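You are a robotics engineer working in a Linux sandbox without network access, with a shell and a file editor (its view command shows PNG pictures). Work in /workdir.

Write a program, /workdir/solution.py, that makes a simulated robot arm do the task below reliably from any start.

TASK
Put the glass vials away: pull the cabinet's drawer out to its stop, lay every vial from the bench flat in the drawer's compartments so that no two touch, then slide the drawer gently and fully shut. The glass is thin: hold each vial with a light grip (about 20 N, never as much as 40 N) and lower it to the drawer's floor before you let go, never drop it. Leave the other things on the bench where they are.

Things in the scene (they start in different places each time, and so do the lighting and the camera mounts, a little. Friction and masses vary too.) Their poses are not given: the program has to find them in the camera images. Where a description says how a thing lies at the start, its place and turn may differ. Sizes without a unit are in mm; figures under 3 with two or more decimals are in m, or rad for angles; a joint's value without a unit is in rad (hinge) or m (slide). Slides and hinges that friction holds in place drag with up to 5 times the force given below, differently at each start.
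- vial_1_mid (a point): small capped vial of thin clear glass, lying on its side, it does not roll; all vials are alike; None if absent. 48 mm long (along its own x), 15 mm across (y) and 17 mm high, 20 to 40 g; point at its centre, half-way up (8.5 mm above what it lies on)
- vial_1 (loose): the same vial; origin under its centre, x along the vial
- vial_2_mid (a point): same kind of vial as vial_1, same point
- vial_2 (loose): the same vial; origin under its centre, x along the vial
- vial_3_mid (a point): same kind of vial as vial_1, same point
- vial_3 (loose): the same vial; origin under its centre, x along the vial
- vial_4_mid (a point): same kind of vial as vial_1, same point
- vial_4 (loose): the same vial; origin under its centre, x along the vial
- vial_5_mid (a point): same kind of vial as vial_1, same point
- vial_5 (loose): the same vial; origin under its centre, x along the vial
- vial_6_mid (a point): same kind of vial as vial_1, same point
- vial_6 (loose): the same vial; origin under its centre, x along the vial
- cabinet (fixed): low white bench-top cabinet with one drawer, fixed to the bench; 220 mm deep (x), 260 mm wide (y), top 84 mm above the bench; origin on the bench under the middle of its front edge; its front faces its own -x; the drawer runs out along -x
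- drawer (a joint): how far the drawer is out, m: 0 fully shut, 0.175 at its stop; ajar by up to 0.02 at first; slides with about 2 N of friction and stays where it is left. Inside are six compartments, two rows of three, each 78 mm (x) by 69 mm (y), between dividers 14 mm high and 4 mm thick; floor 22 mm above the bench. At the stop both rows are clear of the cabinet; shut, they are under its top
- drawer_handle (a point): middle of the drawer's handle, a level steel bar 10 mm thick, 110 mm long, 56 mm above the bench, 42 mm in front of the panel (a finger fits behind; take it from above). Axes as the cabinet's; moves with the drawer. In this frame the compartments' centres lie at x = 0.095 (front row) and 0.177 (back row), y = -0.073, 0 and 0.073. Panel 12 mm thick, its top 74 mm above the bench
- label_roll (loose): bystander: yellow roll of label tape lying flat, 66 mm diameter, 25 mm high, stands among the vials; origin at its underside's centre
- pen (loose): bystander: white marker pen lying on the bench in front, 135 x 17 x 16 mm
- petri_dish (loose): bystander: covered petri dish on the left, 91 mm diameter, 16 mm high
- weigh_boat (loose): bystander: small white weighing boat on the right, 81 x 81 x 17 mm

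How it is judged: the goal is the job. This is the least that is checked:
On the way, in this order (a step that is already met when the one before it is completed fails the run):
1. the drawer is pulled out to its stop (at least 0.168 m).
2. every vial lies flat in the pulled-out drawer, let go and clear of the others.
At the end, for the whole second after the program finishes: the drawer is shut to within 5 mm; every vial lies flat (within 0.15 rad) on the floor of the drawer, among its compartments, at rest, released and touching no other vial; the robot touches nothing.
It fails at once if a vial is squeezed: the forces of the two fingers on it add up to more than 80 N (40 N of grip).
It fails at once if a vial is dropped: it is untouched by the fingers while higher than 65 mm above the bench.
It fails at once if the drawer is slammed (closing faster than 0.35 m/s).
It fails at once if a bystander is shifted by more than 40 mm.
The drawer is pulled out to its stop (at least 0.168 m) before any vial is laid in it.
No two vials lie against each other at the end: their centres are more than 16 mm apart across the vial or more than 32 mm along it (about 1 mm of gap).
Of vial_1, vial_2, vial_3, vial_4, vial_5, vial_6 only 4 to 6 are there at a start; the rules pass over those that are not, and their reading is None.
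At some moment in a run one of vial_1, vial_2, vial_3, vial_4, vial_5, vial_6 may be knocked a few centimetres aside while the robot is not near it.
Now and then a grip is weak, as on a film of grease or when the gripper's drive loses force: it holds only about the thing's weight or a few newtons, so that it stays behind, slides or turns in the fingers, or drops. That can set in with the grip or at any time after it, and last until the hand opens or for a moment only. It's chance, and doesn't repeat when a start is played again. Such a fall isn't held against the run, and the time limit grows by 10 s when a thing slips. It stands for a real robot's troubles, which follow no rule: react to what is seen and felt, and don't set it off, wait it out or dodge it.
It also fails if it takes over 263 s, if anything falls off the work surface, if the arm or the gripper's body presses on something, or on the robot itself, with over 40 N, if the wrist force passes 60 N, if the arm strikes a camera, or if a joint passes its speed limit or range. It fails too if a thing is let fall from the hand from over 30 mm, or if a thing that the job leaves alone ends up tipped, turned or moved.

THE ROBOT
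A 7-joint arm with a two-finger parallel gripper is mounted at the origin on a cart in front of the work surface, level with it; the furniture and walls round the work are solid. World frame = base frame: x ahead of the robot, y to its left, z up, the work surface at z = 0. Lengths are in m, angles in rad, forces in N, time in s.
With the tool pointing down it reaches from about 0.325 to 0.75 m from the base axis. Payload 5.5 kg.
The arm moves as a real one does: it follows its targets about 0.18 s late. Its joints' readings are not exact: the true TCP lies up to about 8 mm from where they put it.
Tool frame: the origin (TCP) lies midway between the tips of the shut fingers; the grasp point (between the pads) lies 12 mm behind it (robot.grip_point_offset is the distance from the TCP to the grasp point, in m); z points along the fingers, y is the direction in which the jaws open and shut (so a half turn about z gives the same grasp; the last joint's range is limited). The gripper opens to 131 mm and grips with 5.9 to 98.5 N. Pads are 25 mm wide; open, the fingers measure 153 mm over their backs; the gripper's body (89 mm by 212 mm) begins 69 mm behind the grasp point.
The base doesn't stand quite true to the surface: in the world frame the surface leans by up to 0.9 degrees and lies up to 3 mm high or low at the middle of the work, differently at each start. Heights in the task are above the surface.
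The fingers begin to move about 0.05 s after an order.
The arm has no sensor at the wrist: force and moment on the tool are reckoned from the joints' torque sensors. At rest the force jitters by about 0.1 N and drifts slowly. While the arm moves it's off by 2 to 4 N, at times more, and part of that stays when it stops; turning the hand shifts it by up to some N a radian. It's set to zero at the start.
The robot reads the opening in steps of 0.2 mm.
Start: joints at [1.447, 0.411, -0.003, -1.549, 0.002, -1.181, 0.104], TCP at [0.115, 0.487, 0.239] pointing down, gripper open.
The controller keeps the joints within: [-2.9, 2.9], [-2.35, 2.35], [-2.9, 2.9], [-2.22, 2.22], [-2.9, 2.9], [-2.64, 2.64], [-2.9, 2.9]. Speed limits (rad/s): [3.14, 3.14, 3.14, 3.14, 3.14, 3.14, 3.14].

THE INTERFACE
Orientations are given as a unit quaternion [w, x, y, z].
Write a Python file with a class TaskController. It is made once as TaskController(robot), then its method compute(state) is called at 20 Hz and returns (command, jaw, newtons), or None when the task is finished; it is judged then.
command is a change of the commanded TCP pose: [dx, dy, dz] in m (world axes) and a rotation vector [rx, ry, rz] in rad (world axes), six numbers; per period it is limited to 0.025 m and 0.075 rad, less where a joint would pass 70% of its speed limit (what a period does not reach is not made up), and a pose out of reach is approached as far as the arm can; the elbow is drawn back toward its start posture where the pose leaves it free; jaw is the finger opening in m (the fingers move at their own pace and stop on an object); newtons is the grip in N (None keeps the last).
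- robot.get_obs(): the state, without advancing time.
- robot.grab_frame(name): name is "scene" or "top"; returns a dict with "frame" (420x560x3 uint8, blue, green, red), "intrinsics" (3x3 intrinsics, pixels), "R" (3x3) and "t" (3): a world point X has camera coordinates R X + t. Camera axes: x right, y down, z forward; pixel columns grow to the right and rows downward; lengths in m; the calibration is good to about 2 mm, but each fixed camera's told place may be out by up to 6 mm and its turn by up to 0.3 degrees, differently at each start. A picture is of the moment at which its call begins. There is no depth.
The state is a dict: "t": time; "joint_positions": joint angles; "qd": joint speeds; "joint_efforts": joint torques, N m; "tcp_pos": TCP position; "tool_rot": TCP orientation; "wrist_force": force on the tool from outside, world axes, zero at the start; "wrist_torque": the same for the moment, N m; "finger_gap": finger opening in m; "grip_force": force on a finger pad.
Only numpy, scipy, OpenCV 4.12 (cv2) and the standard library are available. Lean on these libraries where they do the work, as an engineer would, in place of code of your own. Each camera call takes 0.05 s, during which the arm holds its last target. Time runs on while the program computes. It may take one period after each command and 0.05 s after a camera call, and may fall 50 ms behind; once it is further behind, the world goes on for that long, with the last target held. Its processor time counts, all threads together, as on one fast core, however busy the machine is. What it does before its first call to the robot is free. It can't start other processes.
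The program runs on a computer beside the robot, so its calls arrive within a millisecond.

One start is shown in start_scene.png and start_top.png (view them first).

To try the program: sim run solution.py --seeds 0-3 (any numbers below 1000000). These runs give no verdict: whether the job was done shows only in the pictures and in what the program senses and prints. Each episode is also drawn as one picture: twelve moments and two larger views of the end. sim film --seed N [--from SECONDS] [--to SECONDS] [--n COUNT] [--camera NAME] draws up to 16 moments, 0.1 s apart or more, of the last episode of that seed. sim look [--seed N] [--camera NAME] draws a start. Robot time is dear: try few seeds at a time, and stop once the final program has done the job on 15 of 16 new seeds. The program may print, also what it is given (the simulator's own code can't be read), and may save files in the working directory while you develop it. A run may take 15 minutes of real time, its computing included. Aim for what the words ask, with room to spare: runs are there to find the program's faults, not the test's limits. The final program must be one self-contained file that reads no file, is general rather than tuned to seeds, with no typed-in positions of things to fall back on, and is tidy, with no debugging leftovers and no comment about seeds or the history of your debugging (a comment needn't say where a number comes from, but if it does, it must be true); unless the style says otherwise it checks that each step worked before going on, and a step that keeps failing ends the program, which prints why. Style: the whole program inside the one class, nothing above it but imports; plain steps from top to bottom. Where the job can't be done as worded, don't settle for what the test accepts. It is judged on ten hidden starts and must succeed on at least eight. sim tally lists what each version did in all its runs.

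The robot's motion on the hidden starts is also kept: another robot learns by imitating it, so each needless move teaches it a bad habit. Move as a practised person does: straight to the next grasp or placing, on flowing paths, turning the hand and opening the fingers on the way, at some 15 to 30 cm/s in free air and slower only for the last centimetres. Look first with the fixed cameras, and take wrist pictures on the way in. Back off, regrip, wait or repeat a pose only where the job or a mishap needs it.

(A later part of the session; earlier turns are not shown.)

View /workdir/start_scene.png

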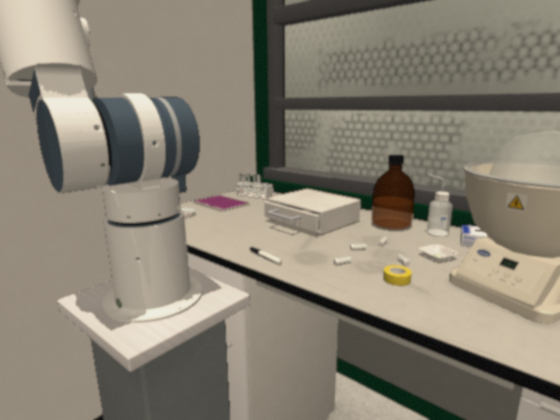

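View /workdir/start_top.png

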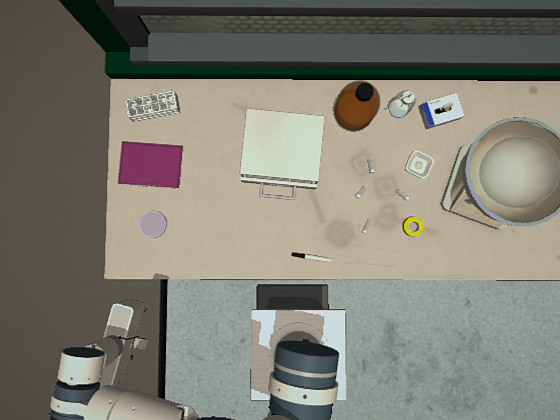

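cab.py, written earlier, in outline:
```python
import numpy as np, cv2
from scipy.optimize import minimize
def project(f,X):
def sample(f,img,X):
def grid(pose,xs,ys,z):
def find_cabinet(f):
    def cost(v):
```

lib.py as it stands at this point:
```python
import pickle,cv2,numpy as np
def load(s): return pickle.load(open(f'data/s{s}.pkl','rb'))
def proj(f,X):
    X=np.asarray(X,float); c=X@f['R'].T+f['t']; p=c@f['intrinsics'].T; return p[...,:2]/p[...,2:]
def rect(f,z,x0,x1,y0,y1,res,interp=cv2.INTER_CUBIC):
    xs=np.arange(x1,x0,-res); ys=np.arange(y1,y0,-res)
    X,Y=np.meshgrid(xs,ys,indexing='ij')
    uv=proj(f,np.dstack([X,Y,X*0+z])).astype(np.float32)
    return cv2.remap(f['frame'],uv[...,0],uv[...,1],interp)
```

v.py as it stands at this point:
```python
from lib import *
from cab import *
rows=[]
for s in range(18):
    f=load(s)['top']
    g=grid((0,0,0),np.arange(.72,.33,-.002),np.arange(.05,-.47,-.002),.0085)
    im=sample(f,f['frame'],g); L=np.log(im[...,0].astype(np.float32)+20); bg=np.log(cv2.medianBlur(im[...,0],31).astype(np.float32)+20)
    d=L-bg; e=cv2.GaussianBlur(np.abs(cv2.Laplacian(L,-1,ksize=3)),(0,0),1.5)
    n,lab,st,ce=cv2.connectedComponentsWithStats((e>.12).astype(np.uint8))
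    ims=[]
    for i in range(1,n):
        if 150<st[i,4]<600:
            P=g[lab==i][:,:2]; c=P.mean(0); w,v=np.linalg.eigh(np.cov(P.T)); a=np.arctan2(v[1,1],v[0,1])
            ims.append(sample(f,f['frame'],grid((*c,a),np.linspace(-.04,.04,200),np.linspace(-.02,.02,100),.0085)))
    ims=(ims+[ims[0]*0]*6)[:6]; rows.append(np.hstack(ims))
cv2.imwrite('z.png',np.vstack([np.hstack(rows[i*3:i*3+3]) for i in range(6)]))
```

```bash
cd /workdir; cat > vd.py <<'E'
import numpy as np, cv2
from scipy import ndimage
from cab import project,sample,grid
def unproject(f,uv,z):
    c=-f['R'].T@f['t']; d=np.c_[uv,np.ones(len(uv))]@np.linalg.inv(f['intrinsics']).T@f['R']
    return c+d*((z-c[2])/d[:,2])[:,None]
def cands(f,box,z):
    img=np.log(f['frame'].astype(np.float32)+20)
    lum=img[...,:2].mean(2); tint=lum-img[...,2]
    res=.0015
    g=grid((0,0,0),np.arange(box[0],box[1],res),np.arange(box[2],box[3],res),z)
    L=sample(f,lum,g)
    sm=cv2.GaussianBlur(L,(0,0),1.6)
    spot=sm-cv2.morphologyEx(sm,cv2.MORPH_OPEN,np.ones((13,13),np.uint8))
    pk=cv2.GaussianBlur(L,(0,0),2.2)
    ij=np.argwhere((pk==cv2.dilate(pk,np.ones((9,9))))&(spot>.04))
    out=[]
    along=np.arange(-.018,.0581,.002); across=np.arange(-.02,.0201,.002)
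    A=np.arange(0,2*np.pi,np.pi/24)
    a_,c_=np.meshgrid(np.arange(.01,.041,.005),np.arange(-.012,.0121,.003),indexing='ij')
    for i,j in ij:
        p=g[i,j]
        def edge(A):
            c,s=np.cos(A)[:,None],np.sin(A)[:,None]
            P=np.dstack([p[0]+c*a_.ravel()-s*c_.ravel(),p[1]+s*a_.ravel()+c*c_.ravel(),np.full((len(A),a_.size),z)])
            v=sample(f,lum,P).reshape(len(A),*a_.shape)
            return np.abs(np.diff(v,axis=2).mean(1)).sum(1)
        a=A[edge(A).argmax()]; B=a+np.linspace(-.12,.12,13); a=B[edge(B).argmax()]
        G=grid((p[0],p[1],a),along,across,z)
        out.append((p[:2],a,sample(f,lum,G),sample(f,tint,G),sample(f,f['frame'],G)))
    return out
def feats(L,T):
    # rows: -18..58 mm step 2 (cap row 9); cols -20..20 (centre 10)
    cap=L[8:11,9:12].mean(); body=L[14:29,8:13]; bm=body.mean()
    ring=np.r_[L[:2].ravel(),L[-2:].ravel(),L[:,:2].ravel(),L[:,-2:].ravel()]; bg=np.median(ring)
    tr=np.median(np.r_[T[:2].ravel(),T[-2:].ravel(),T[:,:2].ravel(),T[:,-2:].ravel()])
    D=np.diff(L[:,3:18],axis=1)
    e=lambda r: np.abs(D[r].mean(0)).sum()
    return dict(capbody=cap-bm,capbg=cap-bg,bodybg=bm-bg,flat=body.mean(1).std(),edge=min(e(slice(14,21)),e(slice(22,29))),far=e(slice(36,39)),near=e(slice(0,3)),ring=np.percentile(np.abs(ring-bg),60),tint=T[14:29,8:13].mean()-tr,capt=T[8:11,9:12].mean()-tr)
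E
cat > v.py <<'E'
from lib import *
from vd import *
import time
ims=[]
for s in range(18):
    f=load(s)['top'];t=time.time(); C=cands(f,(.3,.78,-.5,.4),.012); n=0
    for p,a,L,T,I in C:
        F=feats(L,T)
        if F['capbody']>.06 and F['edge']>.12 and F['flat']<.06 and F['capbg']>.0 and F['ring']<.12:
            im=cv2.resize(I,None,fx=3,fy=3,interpolation=cv2.INTER_CUBIC); cv2.putText(im,str(len(ims)),(0,12),0,.45,(0,0,255))
            print(len(ims),s,p.round(3),' '.join('%s %.2f'%kv for kv in F.items())); ims.append(im)
    print(len(C),time.time()-t)
ims+=[ims[0]*0]*30
cv2.imwrite('z.png',np.vstack([np.hstack(ims[i*26:i*26+26]) for i in range(len(ims)//26)]))
E
python3 v.py
```

View /workdir/z.png

```text
0 0 [ 0.428 -0.152] capbody 0.38 capbg 0.37 bodybg -0.01 flat 0.01 edge 0.55 far 0.08 near 0.05 ring 0.02 tint 0.04 capt 0.02
1 0 [ 0.438 -0.048] capbody 0.07 capbg 0.22 bodybg 0.15 flat 0.01 edge 1.13 far 1.06 near 0.04 ring 0.01 tint 0.01 capt 0.01
2 0 [ 0.468 -0.341] capbody 0.41 capbg 0.35 bodybg -0.06 flat 0.01 edge 0.55 far 0.06 near 0.07 ring 0.03 tint 0.04 capt 0.03
3 0 [ 0.488 -0.381] capbody 0.12 capbg 0.06 bodybg -0.06 flat 0.02 edge 0.55 far 0.24 near 0.04 ring 0.03 tint 0.04 capt 0.00
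4 0 [ 0.534 -0.018] capbody 0.35 capbg 0.30 bodybg -0.05 flat 0.02 edge 0.74 far 0.04 near 0.12 ring 0.01 tint 0.03 capt 0.02
5 0 [ 0.537 -0.203] capbody 0.34 capbg 0.26 bodybg -0.08 flat 0.00 edge 0.53 far 0.06 near 0.01 ring 0.01 tint 0.04 capt 0.01
6 0 [ 0.575 -0.377] capbody 0.10 capbg 0.19 bodybg 0.09 flat 0.01 edge 0.68 far 0.67 near 0.61 ring 0.08 tint 0.01 capt 0.01
7 0 [ 0.584 -0.39 ] capbody 0.10 capbg 0.19 bodybg 0.09 flat 0.05 edge 0.42 far 0.09 near 0.47 ring 0.06 tint 0.01 capt 0.01
8 0 [0.608 0.118] capbody 0.12 capbg 0.07 bodybg -0.06 flat 0.04 edge 1.75 far 1.97 near 1.14 ring 0.01 tint 0.06 capt 0.07
9 0 [0.611 0.144] capbody 0.18 capbg 0.09 bodybg -0.09 flat 0.04 edge 1.90 far 1.82 near 1.59 ring 0.01 tint 0.05 capt 0.06
10 0 [0.614 0.172] capbody 0.17 capbg 0.12 bodybg -0.05 flat 0.03 edge 1.79 far 1.82 near 1.97 ring 0.01 tint 0.05 capt 0.07
11 0 [ 0.617 -0.416] capbody 0.09 capbg 0.25 bodybg 0.16 flat 0.04 edge 0.66 far 0.60 near 0.12 ring 0.02 tint 0.01 capt 0.02
12 0 [0.62  0.216] capbody 0.08 capbg 0.04 bodybg -0.04 flat 0.05 edge 1.56 far 1.95 near 0.04 ring 0.01 tint 0.06 capt 0.06
13 0 [ 0.627 -0.326] capbody 0.12 capbg 0.20 bodybg 0.08 flat 0.05 edge 1.09 far 0.90 near 0.05 ring 0.07 tint 0.01 capt 0.01
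14 0 [ 0.633 -0.405] capbody 0.09 capbg 0.26 bodybg 0.17 flat 0.01 edge 0.62 far 0.04 near 0.63 ring 0.03 tint 0.02 capt 0.02
15 0 [ 0.639 -0.135] capbody 0.37 capbg 0.31 bodybg -0.05 flat 0.01 edge 0.71 far 0.11 near 0.07 ring 0.02 tint 0.04 capt 0.04
16 0 [ 0.648 -0.348] capbody 0.17 capbg 0.17 bodybg -0.00 flat 0.03 edge 0.82 far 0.08 near 0.51 ring 0.07 tint 0.01 capt 0.01
17 0 [ 0.654 -0.389] capbody 0.10 capbg 0.26 bodybg 0.17 flat 0.03 edge 0.64 far 0.29 near 0.56 ring 0.04 tint 0.01 capt 0.02
18 0 [ 0.662 -0.285] capbody 0.36 capbg 0.30 bodybg -0.06 flat 0.01 edge 0.84 far 0.11 near 0.05 ring 0.02 tint 0.03 capt 0.02
58 0.20139861106872559
19 1 [ 0.41  -0.113] capbody 0.35 capbg 0.36 bodybg 0.01 flat 0.01 edge 1.07 far 0.09 near 0.05 ring 0.03 tint 0.06 capt 0.03
20 1 [ 0.443 -0.396] capbody 0.13 capbg 0.16 bodybg 0.03 flat 0.06 edge 1.23 far 0.11 near 0.10 ring 0.04 tint 0.05 capt 0.04
21 1 [ 0.455 -0.359] capbody 0.32 capbg 0.33 bodybg 0.01 flat 0.04 edge 1.09 far 0.09 near 0.18 ring 0.04 tint 0.06 capt 0.03
22 1 [ 0.465 -0.002] capbody 0.06 capbg 0.27 bodybg 0.21 flat 0.02 edge 1.16 far 3.70 near 1.34 ring 0.01 tint 0.02 capt 0.02
23 1 [ 0.515 -0.317] capbody 0.25 capbg 0.33 bodybg 0.08 flat 0.03 edge 0.97 far 0.09 near 0.07 ring 0.03 tint 0.06 capt 0.03
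24 1 [ 0.516 -0.21 ] capbody 0.39 capbg 0.28 bodybg -0.11 flat 0.05 edge 1.10 far 0.04 near 0.02 ring 0.01 tint 0.05 capt 0.02
25 1 [ 0.572 -0.269] capbody 0.08 capbg 0.03 bodybg -0.04 flat 0.04 edge 0.13 far 1.17 near 0.13 ring 0.03 tint 0.00 capt -0.00
26 1 [0.584 0.28 ] capbody 0.09 capbg 0.01 bodybg -0.08 flat 0.03 edge 0.89 far 1.38 near 0.48 ring 0.09 tint 0.07 capt 0.08
27 1 [ 0.621 -0.402] capbody 0.15 capbg 0.24 bodybg 0.08 flat 0.01 edge 1.67 far 2.06 near 0.03 ring 0.03 tint 0.01 capt 0.02
28 1 [ 0.621 -0.279] capbody 0.15 capbg 0.16 bodybg 0.01 flat 0.04 edge 0.49 far 0.10 near 0.75 ring 0.03 tint 0.03 capt 0.04
29 1 [ 0.626 -0.087] capbody 0.32 capbg 0.28 bodybg -0.04 flat 0.03 edge 1.08 far 0.05 near 0.05 ring 0.01 tint 0.06 capt 0.03
30 1 [ 0.641 -0.27 ] capbody 0.31 capbg 0.30 bodybg -0.00 flat 0.04 edge 1.13 far 0.05 near 0.05 ring 0.03 tint 0.06 capt 0.02
31 1 [ 0.65  -0.413] capbody 0.14 capbg 0.19 bodybg 0.05 flat 0.05 edge 0.57 far 0.02 near 0.67 ring 0.02 tint 0.02 capt 0.02
32 1 [ 0.684 -0.416] capbody 0.31 capbg 0.23 bodybg -0.08 flat 0.03 edge 0.95 far 1.02 near 0.04 ring 0.02 tint 0.01 capt 0.03
33 1 [ 0.701 -0.351] capbody 0.11 capbg 0.20 bodybg 0.10 flat 0.02 edge 1.67 far 2.01 near 0.04 ring 0.03 tint 0.02 capt 0.02
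73 0.21898674964904785
34 2 [ 0.362 -0.312] capbody 0.40 capbg 0.33 bodybg -0.07 flat 0.01 edge 1.00 far 0.03 near 0.07 ring 0.01 tint 0.06 capt 0.07
35 2 [ 0.431 -0.06 ] capbody 0.37 capbg 0.32 bodybg -0.05 flat 0.01 edge 1.07 far 0.04 near 0.26 ring 0.01 tint 0.06 capt 0.08
36 2 [ 0.551 -0.137] capbody 0.45 capbg 0.32 bodybg -0.13 flat 0.05 edge 1.15 far 0.09 near 0.05 ring 0.01 tint 0.06 capt 0.08
37 2 [ 0.558 -0.336] capbody 0.39 capbg 0.37 bodybg -0.02 flat 0.01 edge 1.21 far 0.08 near 0.11 ring 0.03 tint 0.08 capt 0.06
38 2 [ 0.612 -0.395] capbody 0.24 capbg 0.18 bodybg -0.06 flat 0.05 edge 1.23 far 1.14 near 0.40 ring 0.05 tint 0.01 capt 0.01
39 2 [ 0.623 -0.383] capbody 0.10 capbg 0.13 bodybg 0.03 flat 0.03 edge 1.33 far 0.23 near 0.43 ring 0.03 tint 0.01 capt 0.00
40 2 [ 0.632 -0.146] capbody 0.38 capbg 0.33 bodybg -0.04 flat 0.01 edge 0.92 far 0.06 near 0.04 ring 0.01 tint 0.07 capt 0.07
41 2 [ 0.65 -0.45] capbody 0.14 capbg 0.20 bodybg 0.06 flat 0.02 edge 1.39 far 1.77 near 0.19 ring 0.06 tint 0.01 capt 0.02
42 2 [ 0.653 -0.363] capbody 0.12 capbg 0.15 bodybg 0.03 flat 0.03 edge 1.35 far 0.33 near 0.21 ring 0.07 tint 0.00 capt 0.00
43 2 [ 0.668 -0.446] capbody 0.08 capbg 0.25 bodybg 0.17 flat 0.03 edge 0.53 far 0.06 near 0.50 ring 0.04 tint 0.04 capt 0.04
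44 2 [ 0.668 -0.36 ] capbody 0.23 capbg 0.16 bodybg -0.07 flat 0.04 edge 1.30 far 1.08 near 0.05 ring 0.02 tint 0.01 capt 0.01
45 2 [ 0.68  -0.369] capbody 0.14 capbg 0.13 bodybg -0.01 flat 0.04 edge 1.18 far 0.43 near 0.24 ring 0.10 tint 0.01 capt -0.00
46 2 [ 0.681 -0.435] capbody 0.06 capbg 0.22 bodybg 0.16 flat 0.02 edge 0.52 far 0.35 near 0.55 ring 0.04 tint 0.01 capt 0.04
47 2 [ 0.699 -0.425] capbody 0.31 capbg 0.26 bodybg -0.05 flat 0.06 edge 0.67 far 1.34 near 0.05 ring 0.03 tint 0.01 capt 0.04
48 2 [ 0.699 -0.398] capbody 0.15 capbg 0.15 bodybg -0.01 flat 0.05 edge 1.27 far 0.22 near 0.35 ring 0.07 tint 0.01 capt 0.01
67 0.20377755165100098
49 3 [ 0.41  -0.285] capbody 0.43 capbg 0.33 bodybg -0.10 flat 0.01 edge 0.87 far 0.05 near 0.07 ring 0.02 tint 0.04 capt 0.04
50 3 [ 0.513 -0.372] capbody 0.38 capbg 0.29 bodybg -0.09 flat 0.02 edge 0.83 far 0.11 near 0.03 ring 0.02 tint 0.04 capt 0.02
51 3 [0.524 0.051] capbody 0.17 capbg 0.09 bodybg -0.08 flat 0.05 edge 1.72 far 0.05 near 1.41 ring 0.01 tint 0.02 capt 0.03
52 3 [ 0.527 -0.012] capbody 0.19 capbg 0.10 bodybg -0.09 flat 0.03 edge 1.67 far 1.27 near 0.76 ring 0.01 tint 0.02 capt 0.03
53 3 [0.528 0.09 ] capbody 0.10 capbg 0.09 bodybg -0.02 flat 0.03 edge 1.73 far 1.16 near 0.05 ring 0.01 tint 0.02 capt 0.04
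54 3 [ 0.572 -0.357] capbody 0.41 capbg 0.28 bodybg -0.13 flat 0.03 edge 0.81 far 0.02 near 0.08 ring 0.01 tint 0.04 capt 0.02
55 3 [ 0.605 -0.221] capbody 0.42 capbg 0.31 bodybg -0.11 flat 0.01 edge 0.73 far 0.04 near 0.10 ring 0.02 tint 0.04 capt 0.02
56 3 [ 0.626 -0.218] capbody 0.08 capbg 0.01 bodybg -0.08 flat 0.03 edge 0.52 far 0.84 near 0.07 ring 0.04 tint 0.00 capt -0.00
57 3 [ 0.678 -0.288] capbody 0.09 capbg 0.20 bodybg 0.11 flat 0.05 edge 1.33 far 1.62 near 0.03 ring 0.05 tint 0.02 capt 0.01
58 3 [ 0.69 -0.32] capbody 0.08 capbg 0.10 bodybg 0.02 flat 0.03 edge 0.77 far 0.66 near 0.42 ring 0.03 tint 0.01 capt 0.01
59 3 [ 0.699 -0.251] capbody 0.08 capbg 0.02 bodybg -0.05 flat 0.05 edge 1.24 far 0.06 near 0.67 ring 0.04 tint 0.00 capt -0.00
60 3 [ 0.708 -0.342] capbody 0.21 capbg 0.25 bodybg 0.04 flat 0.02 edge 0.96 far 0.99 near 0.04 ring 0.02 tint 0.02 capt 0.03
61 3 [ 0.726 -0.339] capbody 0.11 capbg 0.30 bodybg 0.20 flat 0.03 edge 0.80 far 0.27 near 0.65 ring 0.04 tint 0.02 capt 0.03
62 3 [ 0.744 -0.33 ] capbody 0.23 capbg 0.29 bodybg 0.06 flat 0.04 edge 0.79 far 0.03 near 0.82 ring 0.01 tint 0.02 capt 0.03
63 3 [ 0.746 -0.258] capbody 0.13 capbg 0.24 bodybg 0.11 flat 0.05 edge 1.04 far 2.04 near 0.03 ring 0.05 tint 0.02 capt 0.02
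64 3 [ 0.759 -0.284] capbody 0.17 capbg 0.20 bodybg 0.03 flat 0.02 edge 0.87 far 0.48 near 0.70 ring 0.04 tint 0.01 capt 0.01
65 3 [ 0.762 -0.32 ] capbody 0.14 capbg 0.33 bodybg 0.19 flat 0.03 edge 0.77 far 0.67 near 0.23 ring 0.03 tint 0.02 capt 0.03
52 0.1650710105895996
66 4 [ 0.435 -0.162] capbody 0.43 capbg 0.28 bodybg -0.15 flat 0.01 edge 0.55 far 0.05 near 0.08 ring 0.03 tint 0.11 capt 0.19
67 4 [ 0.489 -0.242] capbody 0.38 capbg 0.22 bodybg -0.16 flat 0.01 edge 0.62 far 0.03 near 0.06 ring 0.01 tint 0.11 capt 0.19
68 4 [ 0.533 -0.083] capbody 0.38 capbg 0.22 bodybg -0.16 flat 0.02 edge 0.70 far 0.10 near 0.04 ring 0.01 tint 0.11 capt 0.19
69 4 [ 0.551 -0.377] capbody 0.37 capbg 0.23 bodybg -0.14 flat 0.03 edge 0.95 far 0.05 near 0.05 ring 0.01 tint 0.12 capt 0.19
70 4 [0.563 0.135] capbody 0.13 capbg 0.01 bodybg -0.12 flat 0.02 edge 1.31 far 1.32 near 1.71 ring 0.04 tint 0.04 capt 0.09
71 4 [0.567 0.183] capbody 0.16 capbg 0.01 bodybg -0.15 flat 0.02 edge 1.57 far 1.82 near 1.27 ring 0.01 tint 0.05 capt 0.08
72 4 [ 0.618 -0.398] capbody 0.07 capbg 0.09 bodybg 0.01 flat 0.03 edge 0.95 far 0.05 near 0.62 ring 0.01 tint 0.09 capt 0.16
73 4 [ 0.623 -0.365] capbody 0.14 capbg 0.09 bodybg -0.06 flat 0.02 edge 1.23 far 0.66 near 0.10 ring 0.03 tint 0.05 capt 0.10
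74 4 [ 0.63  -0.434] capbody 0.22 capbg 0.15 bodybg -0.07 flat 0.02 edge 0.74 far 1.50 near 0.03 ring 0.01 tint 0.03 capt 0.16
75 4 [ 0.666 -0.234] capbody 0.41 capbg 0.28 bodybg -0.13 flat 0.01 edge 0.41 far 0.09 near 0.03 ring 0.03 tint 0.12 capt 0.19
76 4 [ 0.69  -0.363] capbody 0.14 capbg 0.15 bodybg 0.00 flat 0.04 edge 0.73 far 1.09 near 0.03 ring 0.04 tint 0.07 capt 0.17
77 4 [ 0.693 -0.423] capbody 0.21 capbg 0.16 bodybg -0.06 flat 0.04 edge 0.58 far 0.79 near 0.06 ring 0.03 tint 0.04 capt 0.15
78 4 [ 0.779 -0.123] capbody 0.06 capbg 0.04 bodybg -0.02 flat 0.04 edge 1.64 far 1.09 near 0.17 ring 0.08 tint 0.01 capt 0.01
58 0.19316720962524414
79 5 [0.411 0.024] capbody 0.06 capbg 0.22 bodybg 0.15 flat 0.04 edge 1.44 far 4.34 near 1.60 ring 0.01 tint 0.18 capt 0.21
80 5 [ 0.416 -0.02 ] capbody 0.08 capbg 0.23 bodybg 0.15 flat 0.01 edge 1.25 far 2.21 near 0.04 ring 0.01 tint 0.16 capt 0.21
81 5 [ 0.507 -0.222] capbody 0.45 capbg 0.25 bodybg -0.21 flat 0.03 edge 1.03 far 0.03 near 0.06 ring 0.01 tint 0.12 capt 0.22
82 5 [ 0.54  -0.383] capbody 0.36 capbg 0.24 bodybg -0.13 flat 0.04 edge 1.08 far 0.04 near 0.09 ring 0.01 tint 0.13 capt 0.22
83 5 [ 0.585 -0.405] capbody 0.15 capbg 0.16 bodybg 0.01 flat 0.05 edge 1.38 far 1.94 near 0.04 ring 0.04 tint 0.08 capt 0.18
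84 5 [ 0.591 -0.18 ] capbody 0.39 capbg 0.23 bodybg -0.17 flat 0.03 edge 1.00 far 0.02 near 0.04 ring 0.01 tint 0.13 capt 0.22
85 5 [ 0.6   -0.435] capbody 0.18 capbg 0.14 bodybg -0.04 flat 0.03 edge 1.02 far 0.83 near 0.60 ring 0.10 tint 0.07 capt 0.14
86 5 [0.602 0.205] capbody 0.08 capbg 0.02 bodybg -0.06 flat 0.02 edge 2.40 far 2.17 near 1.74 ring 0.01 tint 0.05 capt 0.12
87 5 [ 0.608 -0.224] capbody 0.44 capbg 0.31 bodybg -0.14 flat 0.04 edge 1.10 far 0.07 near 0.04 ring 0.03 tint 0.13 capt 0.22
88 5 [ 0.615 -0.453] capbody 0.21 capbg 0.17 bodybg -0.04 flat 0.04 edge 0.97 far 1.08 near 0.03 ring 0.04 tint 0.08 capt 0.18
89 5 [ 0.632 -0.452] capbody 0.24 capbg 0.16 bodybg -0.08 flat 0.04 edge 0.64 far 1.13 near 0.07 ring 0.03 tint 0.04 capt 0.17
90 5 [ 0.641 -0.365] capbody 0.12 capbg 0.13 bodybg 0.01 flat 0.04 edge 1.93 far 1.75 near 0.30 ring 0.05 tint 0.08 capt 0.11
91 5 [ 0.642 -0.273] capbody 0.43 capbg 0.26 bodybg -0.17 flat 0.04 edge 1.12 far 0.10 near 0.10 ring 0.02 tint 0.13 capt 0.22
92 5 [ 0.647 -0.444] capbody 0.30 capbg 0.17 bodybg -0.13 flat 0.05 edge 0.59 far 0.44 near 0.16 ring 0.08 tint 0.01 capt 0.16
93 5 [ 0.651 -0.194] capbody 0.32 capbg 0.03 bodybg -0.29 flat 0.06 edge 1.07 far 1.31 near 0.08 ring 0.03 tint 0.03 capt -0.00
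94 5 [0.653 0.255] capbody 0.13 capbg 0.20 bodybg 0.06 flat 0.03 edge 3.40 far 3.34 near 3.27 ring 0.11 tint 0.04 capt 0.07
95 5 [0.654 0.277] capbody 0.09 capbg 0.18 bodybg 0.09 flat 0.00 edge 3.63 far 3.86 near 3.12 ring 0.12 tint 0.07 capt 0.11
96 5 [ 0.677 -0.419] capbody 0.17 capbg 0.18 bodybg 0.02 flat 0.03 edge 0.97 far 1.17 near 0.03 ring 0.03 tint 0.07 capt 0.20
54 0.18592333793640137
97 6 [ 0.399 -0.41 ] capbody 0.16 capbg 0.05 bodybg -0.11 flat 0.02 edge 0.38 far 0.10 near 0.03 ring 0.01 tint 0.06 capt 0.02
98 6 [ 0.404 -0.368] capbody 0.30 capbg 0.21 bodybg -0.09 flat 0.03 edge 0.53 far 0.04 near 0.07 ring 0.01 tint 0.06 capt 0.12
99 6 [ 0.53 -0.21] capbody 0.26 capbg 0.18 bodybg -0.08 flat 0.01 edge 0.81 far 0.03 near 0.03 ring 0.00 tint 0.06 capt 0.12
100 6 [ 0.558 -0.371] capbody 0.08 capbg 0.10 bodybg 0.02 flat 0.03 edge 1.05 far 1.14 near 0.07 ring 0.05 tint 0.05 capt 0.05
101 6 [ 0.587 -0.423] capbody 0.13 capbg 0.13 bodybg 0.00 flat 0.02 edge 0.60 far 0.93 near 0.05 ring 0.02 tint 0.04 capt 0.09
102 6 [ 0.6   -0.426] capbody 0.16 capbg 0.13 bodybg -0.04 flat 0.02 edge 0.41 far 0.70 near 0.06 ring 0.03 tint 0.01 capt 0.08
103 6 [ 0.606 -0.095] capbody 0.30 capbg 0.21 bodybg -0.10 flat 0.01 edge 0.33 far 0.03 near 0.04 ring 0.01 tint 0.06 capt 0.12
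104 6 [0.615 0.012] capbody 0.13 capbg 0.05 bodybg -0.08 flat 0.01 edge 1.47 far 1.13 near 0.36 ring 0.03 tint -0.00 capt 0.00
105 6 [0.617 0.085] capbody 0.07 capbg 0.02 bodybg -0.04 flat 0.03 edge 1.27 far 1.56 near 1.56 ring 0.04 tint -0.00 capt -0.00
106 6 [ 0.621 -0.414] capbody 0.08 capbg 0.11 bodybg 0.03 flat 0.02 edge 0.43 far 0.03 near 0.37 ring 0.01 tint 0.06 capt 0.08
107 6 [ 0.626 -0.345] capbody 0.10 capbg 0.11 bodybg 0.01 flat 0.02 edge 0.67 far 0.13 near 0.36 ring 0.06 tint 0.05 capt 0.09
108 6 [0.629 0.067] capbody 0.09 capbg 0.28 bodybg 0.20 flat 0.01 edge 1.19 far 1.11 near 0.77 ring 0.11 tint 0.04 capt 0.07
109 6 [ 0.632 -0.353] capbody 0.10 capbg 0.11 bodybg 0.01 flat 0.02 edge 0.43 far 0.02 near 0.42 ring 0.01 tint 0.05 capt 0.08
110 6 [ 0.642 -0.369] capbody 0.11 capbg 0.12 bodybg 0.01 flat 0.02 edge 0.73 far 0.80 near 0.33 ring 0.06 tint 0.05 capt 0.09
111 6 [ 0.647 -0.393] capbody 0.21 capbg 0.13 bodybg -0.07 flat 0.02 edge 0.54 far 0.76 near 0.04 ring 0.01 tint 0.02 capt 0.09
112 6 [ 0.654 -0.198] capbody 0.16 capbg 0.03 bodybg -0.13 flat 0.06 edge 0.48 far 0.94 near 0.06 ring 0.02 tint 0.00 capt -0.00
113 6 [ 0.678 -0.033] capbody 0.08 capbg 0.62 bodybg 0.53 flat 0.03 edge 2.22 far 2.00 near 2.03 ring 0.12 tint 0.04 capt 0.06
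114 6 [0.678 0.015] capbody 0.06 capbg 0.58 bodybg 0.52 flat 0.02 edge 2.15 far 2.30 near 2.34 ring 0.12 tint 0.03 capt 0.05
115 6 [ 0.68  -0.254] capbody 0.34 capbg 0.24 bodybg -0.10 flat 0.01 edge 0.75 far 0.09 near 0.03 ring 0.03 tint 0.06 capt 0.13
116 6 [0.68  0.045] capbody 0.06 capbg 0.67 bodybg 0.60 flat 0.02 edge 2.00 far 2.04 near 2.20 ring 0.11 tint 0.08 capt 0.09
57 0.21401643753051758
117 7 [ 0.354 -0.092] capbody 0.07 capbg 0.23 bodybg 0.15 flat 0.01 edge 1.31 far 2.06 near 0.03 ring 0.01 tint 0.06 capt 0.09
< truncated lines 126-191 >
...03
181 10 [ 0.701 -0.125] capbody 0.30 capbg 0.31 bodybg 0.01 flat 0.01 edge 0.70 far 0.04 near 0.11 ring 0.01 tint 0.05 capt 0.03
58 0.20266342163085938
182 11 [ 0.393 -0.303] capbody 0.24 capbg 0.35 bodybg 0.11 flat 0.02 edge 0.80 far 0.08 near 0.06 ring 0.04 tint 0.06 capt 0.05
183 11 [ 0.426 -0.021] capbody 0.11 capbg 0.28 bodybg 0.17 flat 0.04 edge 1.07 far 0.13 near 1.15 ring 0.05 tint 0.02 capt 0.03
184 11 [ 0.443 -0.059] capbody 0.09 capbg 0.26 bodybg 0.17 flat 0.02 edge 1.08 far 1.27 near 0.04 ring 0.06 tint 0.02 capt 0.03
185 11 [ 0.467 -0.261] capbody 0.34 capbg 0.34 bodybg -0.00 flat 0.02 edge 1.12 far 0.45 near 0.06 ring 0.03 tint 0.05 capt 0.05
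186 11 [ 0.507 -0.293] capbody 0.07 capbg 0.04 bodybg -0.03 flat 0.04 edge 0.65 far 0.09 near 0.21 ring 0.03 tint -0.00 capt 0.00
187 11 [ 0.524 -0.267] capbody 0.17 capbg 0.16 bodybg -0.01 flat 0.04 edge 0.74 far 0.10 near 0.63 ring 0.03 tint 0.03 capt 0.05
188 11 [ 0.543 -0.357] capbody 0.36 capbg 0.33 bodybg -0.03 flat 0.05 edge 0.83 far 0.18 near 0.36 ring 0.02 tint 0.05 capt 0.06
189 11 [ 0.548 -0.279] capbody 0.26 capbg 0.35 bodybg 0.08 flat 0.03 edge 0.75 far 0.06 near 0.09 ring 0.04 tint 0.06 capt 0.04
190 11 [ 0.581 -0.365] capbody 0.21 capbg 0.20 bodybg -0.01 flat 0.04 edge 0.83 far 0.71 near 0.11 ring 0.02 tint 0.05 capt 0.06
191 11 [0.587 0.087] capbody 0.49 capbg 0.47 bodybg -0.02 flat 0.04 edge 1.29 far 1.62 near 0.04 ring 0.07 tint 0.00 capt 0.05
192 11 [ 0.605 -0.329] capbody 0.22 capbg 0.28 bodybg 0.06 flat 0.02 edge 0.88 far 0.06 near 0.59 ring 0.03 tint 0.04 capt 0.03
193 11 [ 0.675 -0.429] capbody 0.53 capbg 0.20 bodybg -0.33 flat 0.05 edge 1.03 far 0.04 near 0.15 ring 0.05 tint 0.00 capt 0.02
73 0.2139573097229004
194 12 [ 0.392 -0.06 ] capbody 0.09 capbg 0.30 bodybg 0.21 flat 0.01 edge 1.36 far 0.06 near 1.17 ring 0.05 tint 0.04 capt 0.07
195 12 [ 0.398 -0.08 ] capbody 0.06 capbg 0.26 bodybg 0.20 flat 0.02 edge 1.28 far 1.83 near 1.09 ring 0.03 tint 0.05 capt 0.05
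196 12 [ 0.402 -0.095] capbody 0.06 capbg 0.28 bodybg 0.21 flat 0.01 edge 1.35 far 1.43 near 0.04 ring 0.06 tint 0.05 capt 0.06
197 12 [ 0.497 -0.018] capbody 0.39 capbg 0.30 bodybg -0.09 flat 0.03 edge 0.55 far 0.09 near 0.04 ring 0.01 tint 0.06 capt 0.07
198 12 [ 0.501 -0.141] capbody 0.32 capbg 0.26 bodybg -0.06 flat 0.02 edge 0.65 far 0.03 near 0.08 ring 0.00 tint 0.06 capt 0.06
199 12 [ 0.512 -0.276] capbody 0.37 capbg 0.31 bodybg -0.06 flat 0.03 edge 0.86 far 0.03 near 0.12 ring 0.04 tint 0.06 capt 0.07
200 12 [0.549 0.066] capbody 0.22 capbg 0.16 bodybg -0.06 flat 0.01 edge 1.75 far 2.23 near 1.14 ring 0.01 tint 0.07 capt 0.08
201 12 [0.552 0.099] capbody 0.15 capbg 0.14 bodybg -0.01 flat 0.03 edge 1.84 far 2.01 near 1.80 ring 0.01 tint 0.07 capt 0.08
202 12 [0.555 0.133] capbody 0.15 capbg 0.12 bodybg -0.03 flat 0.03 edge 1.72 far 1.69 near 1.41 ring 0.01 tint 0.07 capt 0.08
203 12 [0.557 0.159] capbody 0.14 capbg 0.14 bodybg -0.01 flat 0.04 edge 1.69 far 1.63 near 0.07 ring 0.01 tint 0.07 capt 0.08
204 12 [ 0.603 -0.206] capbody 0.37 capbg 0.28 bodybg -0.08 flat 0.02 edge 0.71 far 0.03 near 0.12 ring 0.02 tint 0.06 capt 0.07
205 12 [ 0.608 -0.417] capbody 0.23 capbg 0.24 bodybg 0.01 flat 0.05 edge 0.95 far 1.61 near 0.04 ring 0.02 tint 0.03 capt 0.10
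206 12 [ 0.614 -0.347] capbody 0.14 capbg 0.20 bodybg 0.06 flat 0.02 edge 1.63 far 1.65 near 0.24 ring 0.05 tint 0.04 capt 0.07
207 12 [ 0.629 -0.422] capbody 0.18 capbg 0.20 bodybg 0.02 flat 0.03 edge 0.77 far 0.01 near 0.77 ring 0.02 tint 0.06 capt 0.08
208 12 [ 0.657 -0.426] capbody 0.31 capbg 0.20 bodybg -0.11 flat 0.02 edge 0.97 far 0.88 near 0.04 ring 0.03 tint 0.01 capt 0.09
209 12 [ 0.668 -0.423] capbody 0.28 capbg 0.23 bodybg -0.05 flat 0.04 edge 0.90 far 1.10 near 0.04 ring 0.03 tint 0.03 capt 0.11
210 12 [ 0.677 -0.401] capbody 0.13 capbg 0.21 bodybg 0.07 flat 0.02 edge 0.94 far 0.76 near 0.91 ring 0.08 tint 0.06 capt 0.09
211 12 [ 0.68  -0.378] capbody 0.09 capbg 0.21 bodybg 0.12 flat 0.02 edge 0.78 far 0.06 near 0.65 ring 0.03 tint 0.07 capt 0.10
212 12 [ 0.68 -0.36] capbody 0.20 capbg 0.21 bodybg 0.02 flat 0.02 edge 1.24 far 1.71 near 0.06 ring 0.05 tint 0.03 capt 0.11
213 12 [ 0.684 -0.149] capbody 0.37 capbg 0.28 bodybg -0.09 flat 0.03 edge 0.58 far 0.03 near 0.06 ring 0.01 tint 0.06 capt 0.07
214 12 [ 0.723 -0.159] capbody 0.20 capbg 0.12 bodybg -0.08 flat 0.06 edge 0.67 far 0.09 near 0.03 ring 0.00 tint 0.06 capt 0.05
68 0.20807576179504395
215 13 [ 0.366 -0.44 ] capbody 0.12 capbg 0.08 bodybg -0.04 flat 0.05 edge 0.85 far 0.24 near 0.04 ring 0.01 tint 0.04 capt 0.02
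216 13 [ 0.398 -0.413] capbody 0.36 capbg 0.30 bodybg -0.06 flat 0.02 edge 0.93 far 0.05 near 0.07 ring 0.01 tint 0.04 capt 0.02
217 13 [ 0.431 -0.024] capbody 0.07 capbg 0.26 bodybg 0.19 flat 0.02 edge 1.10 far 1.43 near 0.03 ring 0.01 tint 0.02 capt 0.02
218 13 [ 0.524 -0.222] capbody 0.32 capbg 0.26 bodybg -0.06 flat 0.04 edge 0.70 far 0.08 near 0.06 ring 0.01 tint 0.04 capt 0.01
219 13 [ 0.534 -0.17 ] capbody 0.38 capbg 0.27 bodybg -0.10 flat 0.02 edge 0.58 far 0.04 near 0.05 ring 0.01 tint 0.04 capt 0.02
220 13 [ 0.569 -0.411] capbody 0.14 capbg 0.21 bodybg 0.07 flat 0.01 edge 1.62 far 1.79 near 0.06 ring 0.02 tint 0.01 capt 0.01
221 13 [ 0.572 -0.419] capbody 0.13 capbg 0.21 bodybg 0.08 flat 0.02 edge 0.94 far 0.73 near 0.45 ring 0.06 tint 0.01 capt 0.01
222 13 [ 0.588 -0.437] capbody 0.16 capbg 0.20 bodybg 0.04 flat 0.05 edge 0.80 far 0.15 near 0.60 ring 0.02 tint 0.01 capt 0.01
223 13 [ 0.615 -0.456] capbody 0.26 capbg 0.28 bodybg 0.03 flat 0.03 edge 0.96 far 1.08 near 0.04 ring 0.02 tint 0.02 capt 0.01
224 13 [ 0.615 -0.363] capbody 0.13 capbg 0.20 bodybg 0.08 flat 0.01 edge 1.84 far 1.35 near 0.18 ring 0.03 tint 0.01 capt 0.01
225 13 [0.632 0.145] capbody 0.10 capbg 0.11 bodybg 0.02 flat 0.01 edge 1.28 far 1.56 near 0.17 ring 0.08 tint 0.05 capt 0.07
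226 13 [0.632 0.174] capbody 0.08 capbg 0.15 bodybg 0.07 flat 0.01 edge 1.47 far 1.67 near 1.69 ring 0.08 tint 0.06 capt 0.06
227 13 [0.635 0.24 ] capbody 0.13 capbg 0.20 bodybg 0.07 flat 0.01 edge 1.54 far 1.45 near 0.98 ring 0.07 tint 0.05 capt 0.07
228 13 [ 0.636 -0.443] capbody 0.11 capbg 0.29 bodybg 0.18 flat 0.01 edge 0.87 far 0.06 near 0.82 ring 0.02 tint 0.04 capt 0.05
229 13 [ 0.662 -0.413] capbody 0.15 capbg 0.30 bodybg 0.14 flat 0.01 edge 0.97 far 0.81 near 0.06 ring 0.02 tint 0.04 capt 0.03
230 13 [ 0.696 -0.2  ] capbody 0.45 capbg 0.35 bodybg -0.10 flat 0.02 edge 0.79 far 0.11 near 0.05 ring 0.03 tint 0.04 capt 0.02
56 0.17443251609802246
231 14 [ 0.386 -0.083] capbody 0.06 capbg 0.29 bodybg 0.23 flat 0.01 edge 1.22 far 1.76 near 0.10 ring 0.02 tint 0.03 capt 0.05
232 14 [ 0.387 -0.194] capbody 0.41 capbg 0.30 bodybg -0.11 flat 0.05 edge 0.80 far 0.12 near 0.03 ring 0.03 tint 0.05 capt 0.04
233 14 [ 0.536 -0.233] capbody 0.32 capbg 0.28 bodybg -0.04 flat 0.02 edge 1.15 far 0.03 near 0.06 ring 0.01 tint 0.05 capt 0.04
234 14 [ 0.548 -0.32 ] capbody 0.35 capbg 0.33 bodybg -0.02 flat 0.01 edge 0.87 far 0.08 near 0.07 ring 0.03 tint 0.05 capt 0.04
235 14 [0.557 0.186] capbody 0.10 capbg 0.09 bodybg -0.01 flat 0.06 edge 1.39 far 1.38 near 1.47 ring 0.04 tint 0.05 capt 0.06
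236 14 [ 0.575 -0.272] capbody 0.09 capbg 0.03 bodybg -0.05 flat 0.04 edge 0.66 far 0.74 near 0.09 ring 0.03 tint -0.01 capt 0.00
237 14 [ 0.608 -0.387] capbody 0.10 capbg 0.13 bodybg 0.03 flat 0.06 edge 1.32 far 1.99 near 0.05 ring 0.03 tint 0.01 capt 0.01
238 14 [ 0.621 -0.422] capbody 0.13 capbg 0.12 bodybg -0.01 flat 0.03 edge 1.20 far 0.86 near 0.62 ring 0.10 tint 0.01 capt 0.00
239 14 [0.621 0.091] capbody 0.06 capbg 0.37 bodybg 0.30 flat 0.01 edge 3.07 far 3.38 near 0.06 ring 0.12 tint 0.06 capt 0.07
240 14 [ 0.666 -0.434] capbody 0.12 capbg 0.23 bodybg 0.11 flat 0.05 edge 0.72 far 0.11 near 0.72 ring 0.05 tint 0.02 capt 0.02
241 14 [ 0.672 -0.356] capbody 0.13 capbg 0.19 bodybg 0.05 flat 0.02 edge 1.33 far 1.96 near 0.23 ring 0.05 tint 0.01 capt 0.02
242 14 [ 0.677 -0.429] capbody 0.09 capbg 0.23 bodybg 0.14 flat 0.02 edge 0.72 far 0.04 near 0.77 ring 0.03 tint 0.02 capt 0.02
243 14 [ 0.695 -0.419] capbody 0.18 capbg 0.27 bodybg 0.08 flat 0.01 edge 0.78 far 0.96 near 0.06 ring 0.06 tint 0.01 capt 0.05
244 14 [ 0.699 -0.407] capbody 0.15 capbg 0.26 bodybg 0.11 flat 0.03 edge 1.59 far 1.83 near 0.10 ring 0.03 tint 0.01 capt 0.04
245 14 [ 0.711 -0.108] capbody 0.41 capbg 0.32 bodybg -0.09 flat 0.02 edge 0.67 far 0.04 near 0.13 ring 0.01 tint 0.04 capt 0.05
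63 0.19135308265686035
246 15 [ 0.39 -0.18] capbody 0.41 capbg 0.25 bodybg -0.15 flat 0.02 edge 0.75 far 0.05 near 0.09 ring 0.03 tint 0.08 capt 0.16
247 15 [ 0.416 -0.12 ] capbody 0.42 capbg 0.30 bodybg -0.12 flat 0.01 edge 0.74 far 0.02 near 0.06 ring 0.03 tint 0.07 capt 0.16
248 15 [0.519 0.202] capbody 0.11 capbg 0.08 bodybg -0.03 flat 0.04 edge 1.45 far 0.39 near 0.06 ring 0.09 tint 0.07 capt 0.06
249 15 [0.521 0.219] capbody 0.12 capbg 0.09 bodybg -0.03 flat 0.02 edge 1.44 far 1.84 near 0.94 ring 0.01 tint 0.06 capt 0.10
250 15 [0.524 0.252] capbody 0.14 capbg 0.10 bodybg -0.03 flat 0.03 edge 1.51 far 0.29 near 1.66 ring 0.01 tint 0.06 capt 0.10
251 15 [0.528 0.285] capbody 0.11 capbg 0.08 bodybg -0.03 flat 0.03 edge 1.40 far 1.57 near 1.65 ring 0.01 tint 0.06 capt 0.10
252 15 [0.531 0.313] capbody 0.14 capbg 0.12 bodybg -0.03 flat 0.03 edge 1.56 far 1.45 near 0.04 ring 0.01 tint 0.06 capt 0.11
253 15 [ 0.567 -0.297] capbody 0.33 capbg 0.22 bodybg -0.10 flat 0.05 edge 0.36 far 0.03 near 0.29 ring 0.03 tint 0.09 capt 0.16
254 15 [0.585 0.342] capbody 0.10 capbg 0.23 bodybg 0.13 flat 0.04 edge 1.91 far 0.05 near 2.05 ring 0.11 tint 0.13 capt 0.16
255 15 [0.59  0.378] capbody 0.08 capbg 0.22 bodybg 0.14 flat 0.04 edge 1.96 far 2.17 near 0.21 ring 0.12 tint 0.13 capt 0.16
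256 15 [ 0.603 -0.455] capbody 0.14 capbg 0.14 bodybg -0.00 flat 0.02 edge 0.82 far 0.60 near 0.06 ring 0.02 tint 0.07 capt 0.13
257 15 [ 0.63  -0.458] capbody 0.06 capbg 0.12 bodybg 0.06 flat 0.02 edge 0.55 far 0.09 near 0.44 ring 0.02 tint 0.09 capt 0.10
258 15 [ 0.639 -0.455] capbody 0.24 capbg 0.12 bodybg -0.12 flat 0.04 edge 0.51 far 0.40 near 0.12 ring 0.06 tint 0.02 capt 0.10
259 15 [ 0.654 -0.38 ] capbody 0.09 capbg 0.13 bodybg 0.03 flat 0.03 edge 0.90 far 1.45 near 0.04 ring 0.05 tint 0.06 capt 0.13
260 15 [ 0.666 -0.405] capbody 0.08 capbg 0.11 bodybg 0.03 flat 0.03 edge 0.63 far 0.41 near 0.40 ring 0.06 tint 0.07 capt 0.11
261 15 [ 0.672 -0.434] capbody 0.28 capbg 0.15 bodybg -0.13 flat 0.04 edge 0.77 far 0.86 near 0.05 ring 0.03 tint 0.03 capt 0.15
68 0.2085258960723877
262 16 [ 0.333 -0.036] capbody 0.07 capbg 0.22 bodybg 0.15 flat 0.02 edge 1.19 far 0.09 near 1.74 ring 0.01 tint 0.10 capt 0.15
263 16 [ 0.438 -0.357] capbody 0.43 capbg 0.30 bodybg -0.13 flat 0.04 edge 1.20 far 0.05 near 0.10 ring 0.04 tint 0.10 capt 0.15
264 16 [ 0.467 -0.089] capbody 0.42 capbg 0.31 bodybg -0.11 flat 0.03 edge 1.05 far 0.08 near 0.08 ring 0.04 tint 0.11 capt 0.16
265 16 [ 0.47  -0.296] capbody 0.44 capbg 0.32 bodybg -0.13 flat 0.05 edge 0.64 far 0.04 near 0.25 ring 0.03 tint 0.11 capt 0.15
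266 16 [ 0.509 -0.177] capbody 0.49 capbg 0.27 bodybg -0.22 flat 0.02 edge 0.80 far 0.06 near 0.04 ring 0.01 tint 0.11 capt 0.15
267 16 [ 0.578 -0.326] capbody 0.25 capbg 0.06 bodybg -0.18 flat 0.03 edge 1.25 far 0.45 near 0.12 ring 0.02 tint 0.09 capt 0.03
268 16 [ 0.591 -0.284] capbody 0.44 capbg 0.32 bodybg -0.12 flat 0.02 edge 1.27 far 0.07 near 0.05 ring 0.03 tint 0.11 capt 0.16
269 16 [ 0.602 -0.384] capbody 0.11 capbg 0.15 bodybg 0.04 flat 0.03 edge 1.30 far 1.40 near 0.13 ring 0.06 tint 0.07 capt 0.08
270 16 [ 0.627 -0.447] capbody 0.24 capbg 0.18 bodybg -0.06 flat 0.01 edge 0.69 far 1.14 near 0.02 ring 0.02 tint 0.02 capt 0.14
271 16 [ 0.645 -0.444] capbody 0.08 capbg 0.16 bodybg 0.08 flat 0.02 edge 0.67 far 0.13 near 0.55 ring 0.03 tint 0.10 capt 0.12
272 16 [ 0.665 -0.362] capbody 0.11 capbg 0.15 bodybg 0.04 flat 0.03 edge 1.39 far 1.75 near 0.03 ring 0.06 tint 0.06 capt 0.13
273 16 [ 0.666 -0.239] capbody 0.44 capbg 0.31 bodybg -0.13 flat 0.03 edge 1.17 far 0.06 near 0.08 ring 0.03 tint 0.10 capt 0.16
274 16 [ 0.666 -0.221] capbody 0.31 capbg 0.04 bodybg -0.27 flat 0.05 edge 1.17 far 0.26 near 0.07 ring 0.02 tint 0.00 capt 0.00
275 16 [ 0.678 -0.384] capbody 0.21 capbg 0.16 bodybg -0.05 flat 0.04 edge 0.68 far 0.04 near 0.39 ring 0.03 tint 0.04 capt 0.12
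276 16 [ 0.687 -0.42 ] capbody 0.24 capbg 0.18 bodybg -0.06 flat 0.04 edge 0.78 far 0.74 near 0.05 ring 0.03 tint 0.04 capt 0.15
61 0.18785309791564941
277 17 [0.407 0.01 ] capbody 0.07 capbg 0.22 bodybg 0.15 flat 0.02 edge 1.23 far 1.04 near 0.03 ring 0.01 tint 0.06 capt 0.07
278 17 [ 0.443 -0.254] capbody 0.32 capbg 0.27 bodybg -0.04 flat 0.01 edge 0.43 far 0.03 near 0.07 ring 0.02 tint 0.10 capt 0.10
279 17 [ 0.458 -0.357] capbody 0.32 capbg 0.34 bodybg 0.02 flat 0.01 edge 0.90 far 0.11 near 0.09 ring 0.04 tint 0.10 capt 0.12
280 17 [ 0.485 -0.21 ] capbody 0.31 capbg 0.27 bodybg -0.04 flat 0.03 edge 0.71 far 0.04 near 0.07 ring 0.01 tint 0.10 capt 0.11
281 17 [ 0.498 -0.045] capbody 0.31 capbg 0.27 bodybg -0.04 flat 0.01 edge 0.66 far 0.04 near 0.08 ring 0.01 tint 0.10 capt 0.11
282 17 [ 0.509 -0.243] capbody 0.15 capbg 0.13 bodybg -0.02 flat 0.05 edge 0.73 far 0.08 near 0.05 ring 0.01 tint 0.10 capt 0.07
283 17 [0.576 0.064] capbody 0.10 capbg 0.01 bodybg -0.09 flat 0.01 edge 1.68 far 1.68 near 1.64 ring 0.01 tint 0.01 capt -0.00
284 17 [ 0.606 -0.389] capbody 0.13 capbg 0.21 bodybg 0.08 flat 0.02 edge 1.15 far 0.69 near 1.01 ring 0.09 tint 0.06 capt 0.12
285 17 [ 0.606 -0.377] capbody 0.07 capbg 0.15 bodybg 0.08 flat 0.02 edge 1.66 far 1.40 near 0.19 ring 0.03 tint 0.06 capt 0.08
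286 17 [ 0.617 -0.407] capbody 0.10 capbg 0.19 bodybg 0.10 flat 0.05 edge 0.97 far 0.04 near 0.69 ring 0.01 tint 0.06 capt 0.12
287 17 [ 0.629 -0.23 ] capbody 0.08 capbg 0.02 bodybg -0.06 flat 0.04 edge 0.71 far 0.06 near 0.11 ring 0.03 tint -0.00 capt 0.00
288 17 [ 0.635 -0.432] capbody 0.17 capbg 0.25 bodybg 0.08 flat 0.01 edge 0.93 far 1.13 near 0.03 ring 0.04 tint 0.06 capt 0.15
289 17 [ 0.647 -0.243] capbody 0.32 capbg 0.30 bodybg -0.02 flat 0.02 edge 0.82 far 0.05 near 0.10 ring 0.02 tint 0.10 capt 0.11
290 17 [ 0.66  -0.428] capbody 0.07 capbg 0.22 bodybg 0.14 flat 0.01 edge 0.74 far 0.12 near 0.70 ring 0.01 tint 0.11 capt 0.14
291 17 [ 0.662 -0.342] capbody 0.12 capbg 0.18 bodybg 0.07 flat 0.03 edge 1.63 far 1.75 near 0.02 ring 0.03 tint 0.06 capt 0.09
292 17 [ 0.675 -0.417] capbody 0.10 capbg 0.23 bodybg 0.13 flat 0.04 edge 0.67 far 0.03 near 0.72 ring 0.01 tint 0.10 capt 0.15
293 17 [ 0.675 -0.356] capbody 0.13 capbg 0.16 bodybg 0.03 flat 0.02 edge 0.88 far 0.24 near 0.47 ring 0.04 tint 0.05 capt 0.07
294 17 [ 0.683 -0.413] capbody 0.10 capbg 0.23 bodybg 0.13 flat 0.03 edge 0.72 far 0.21 near 0.64 ring 0.02 tint 0.10 capt 0.15
295 17 [ 0.695 -0.401] capbody 0.28 capbg 0.21 bodybg -0.07 flat 0.02 edge 0.84 far 1.08 near 0.03 ring 0.02 tint 0.02 capt 0.13
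68 0.20433592796325684
```

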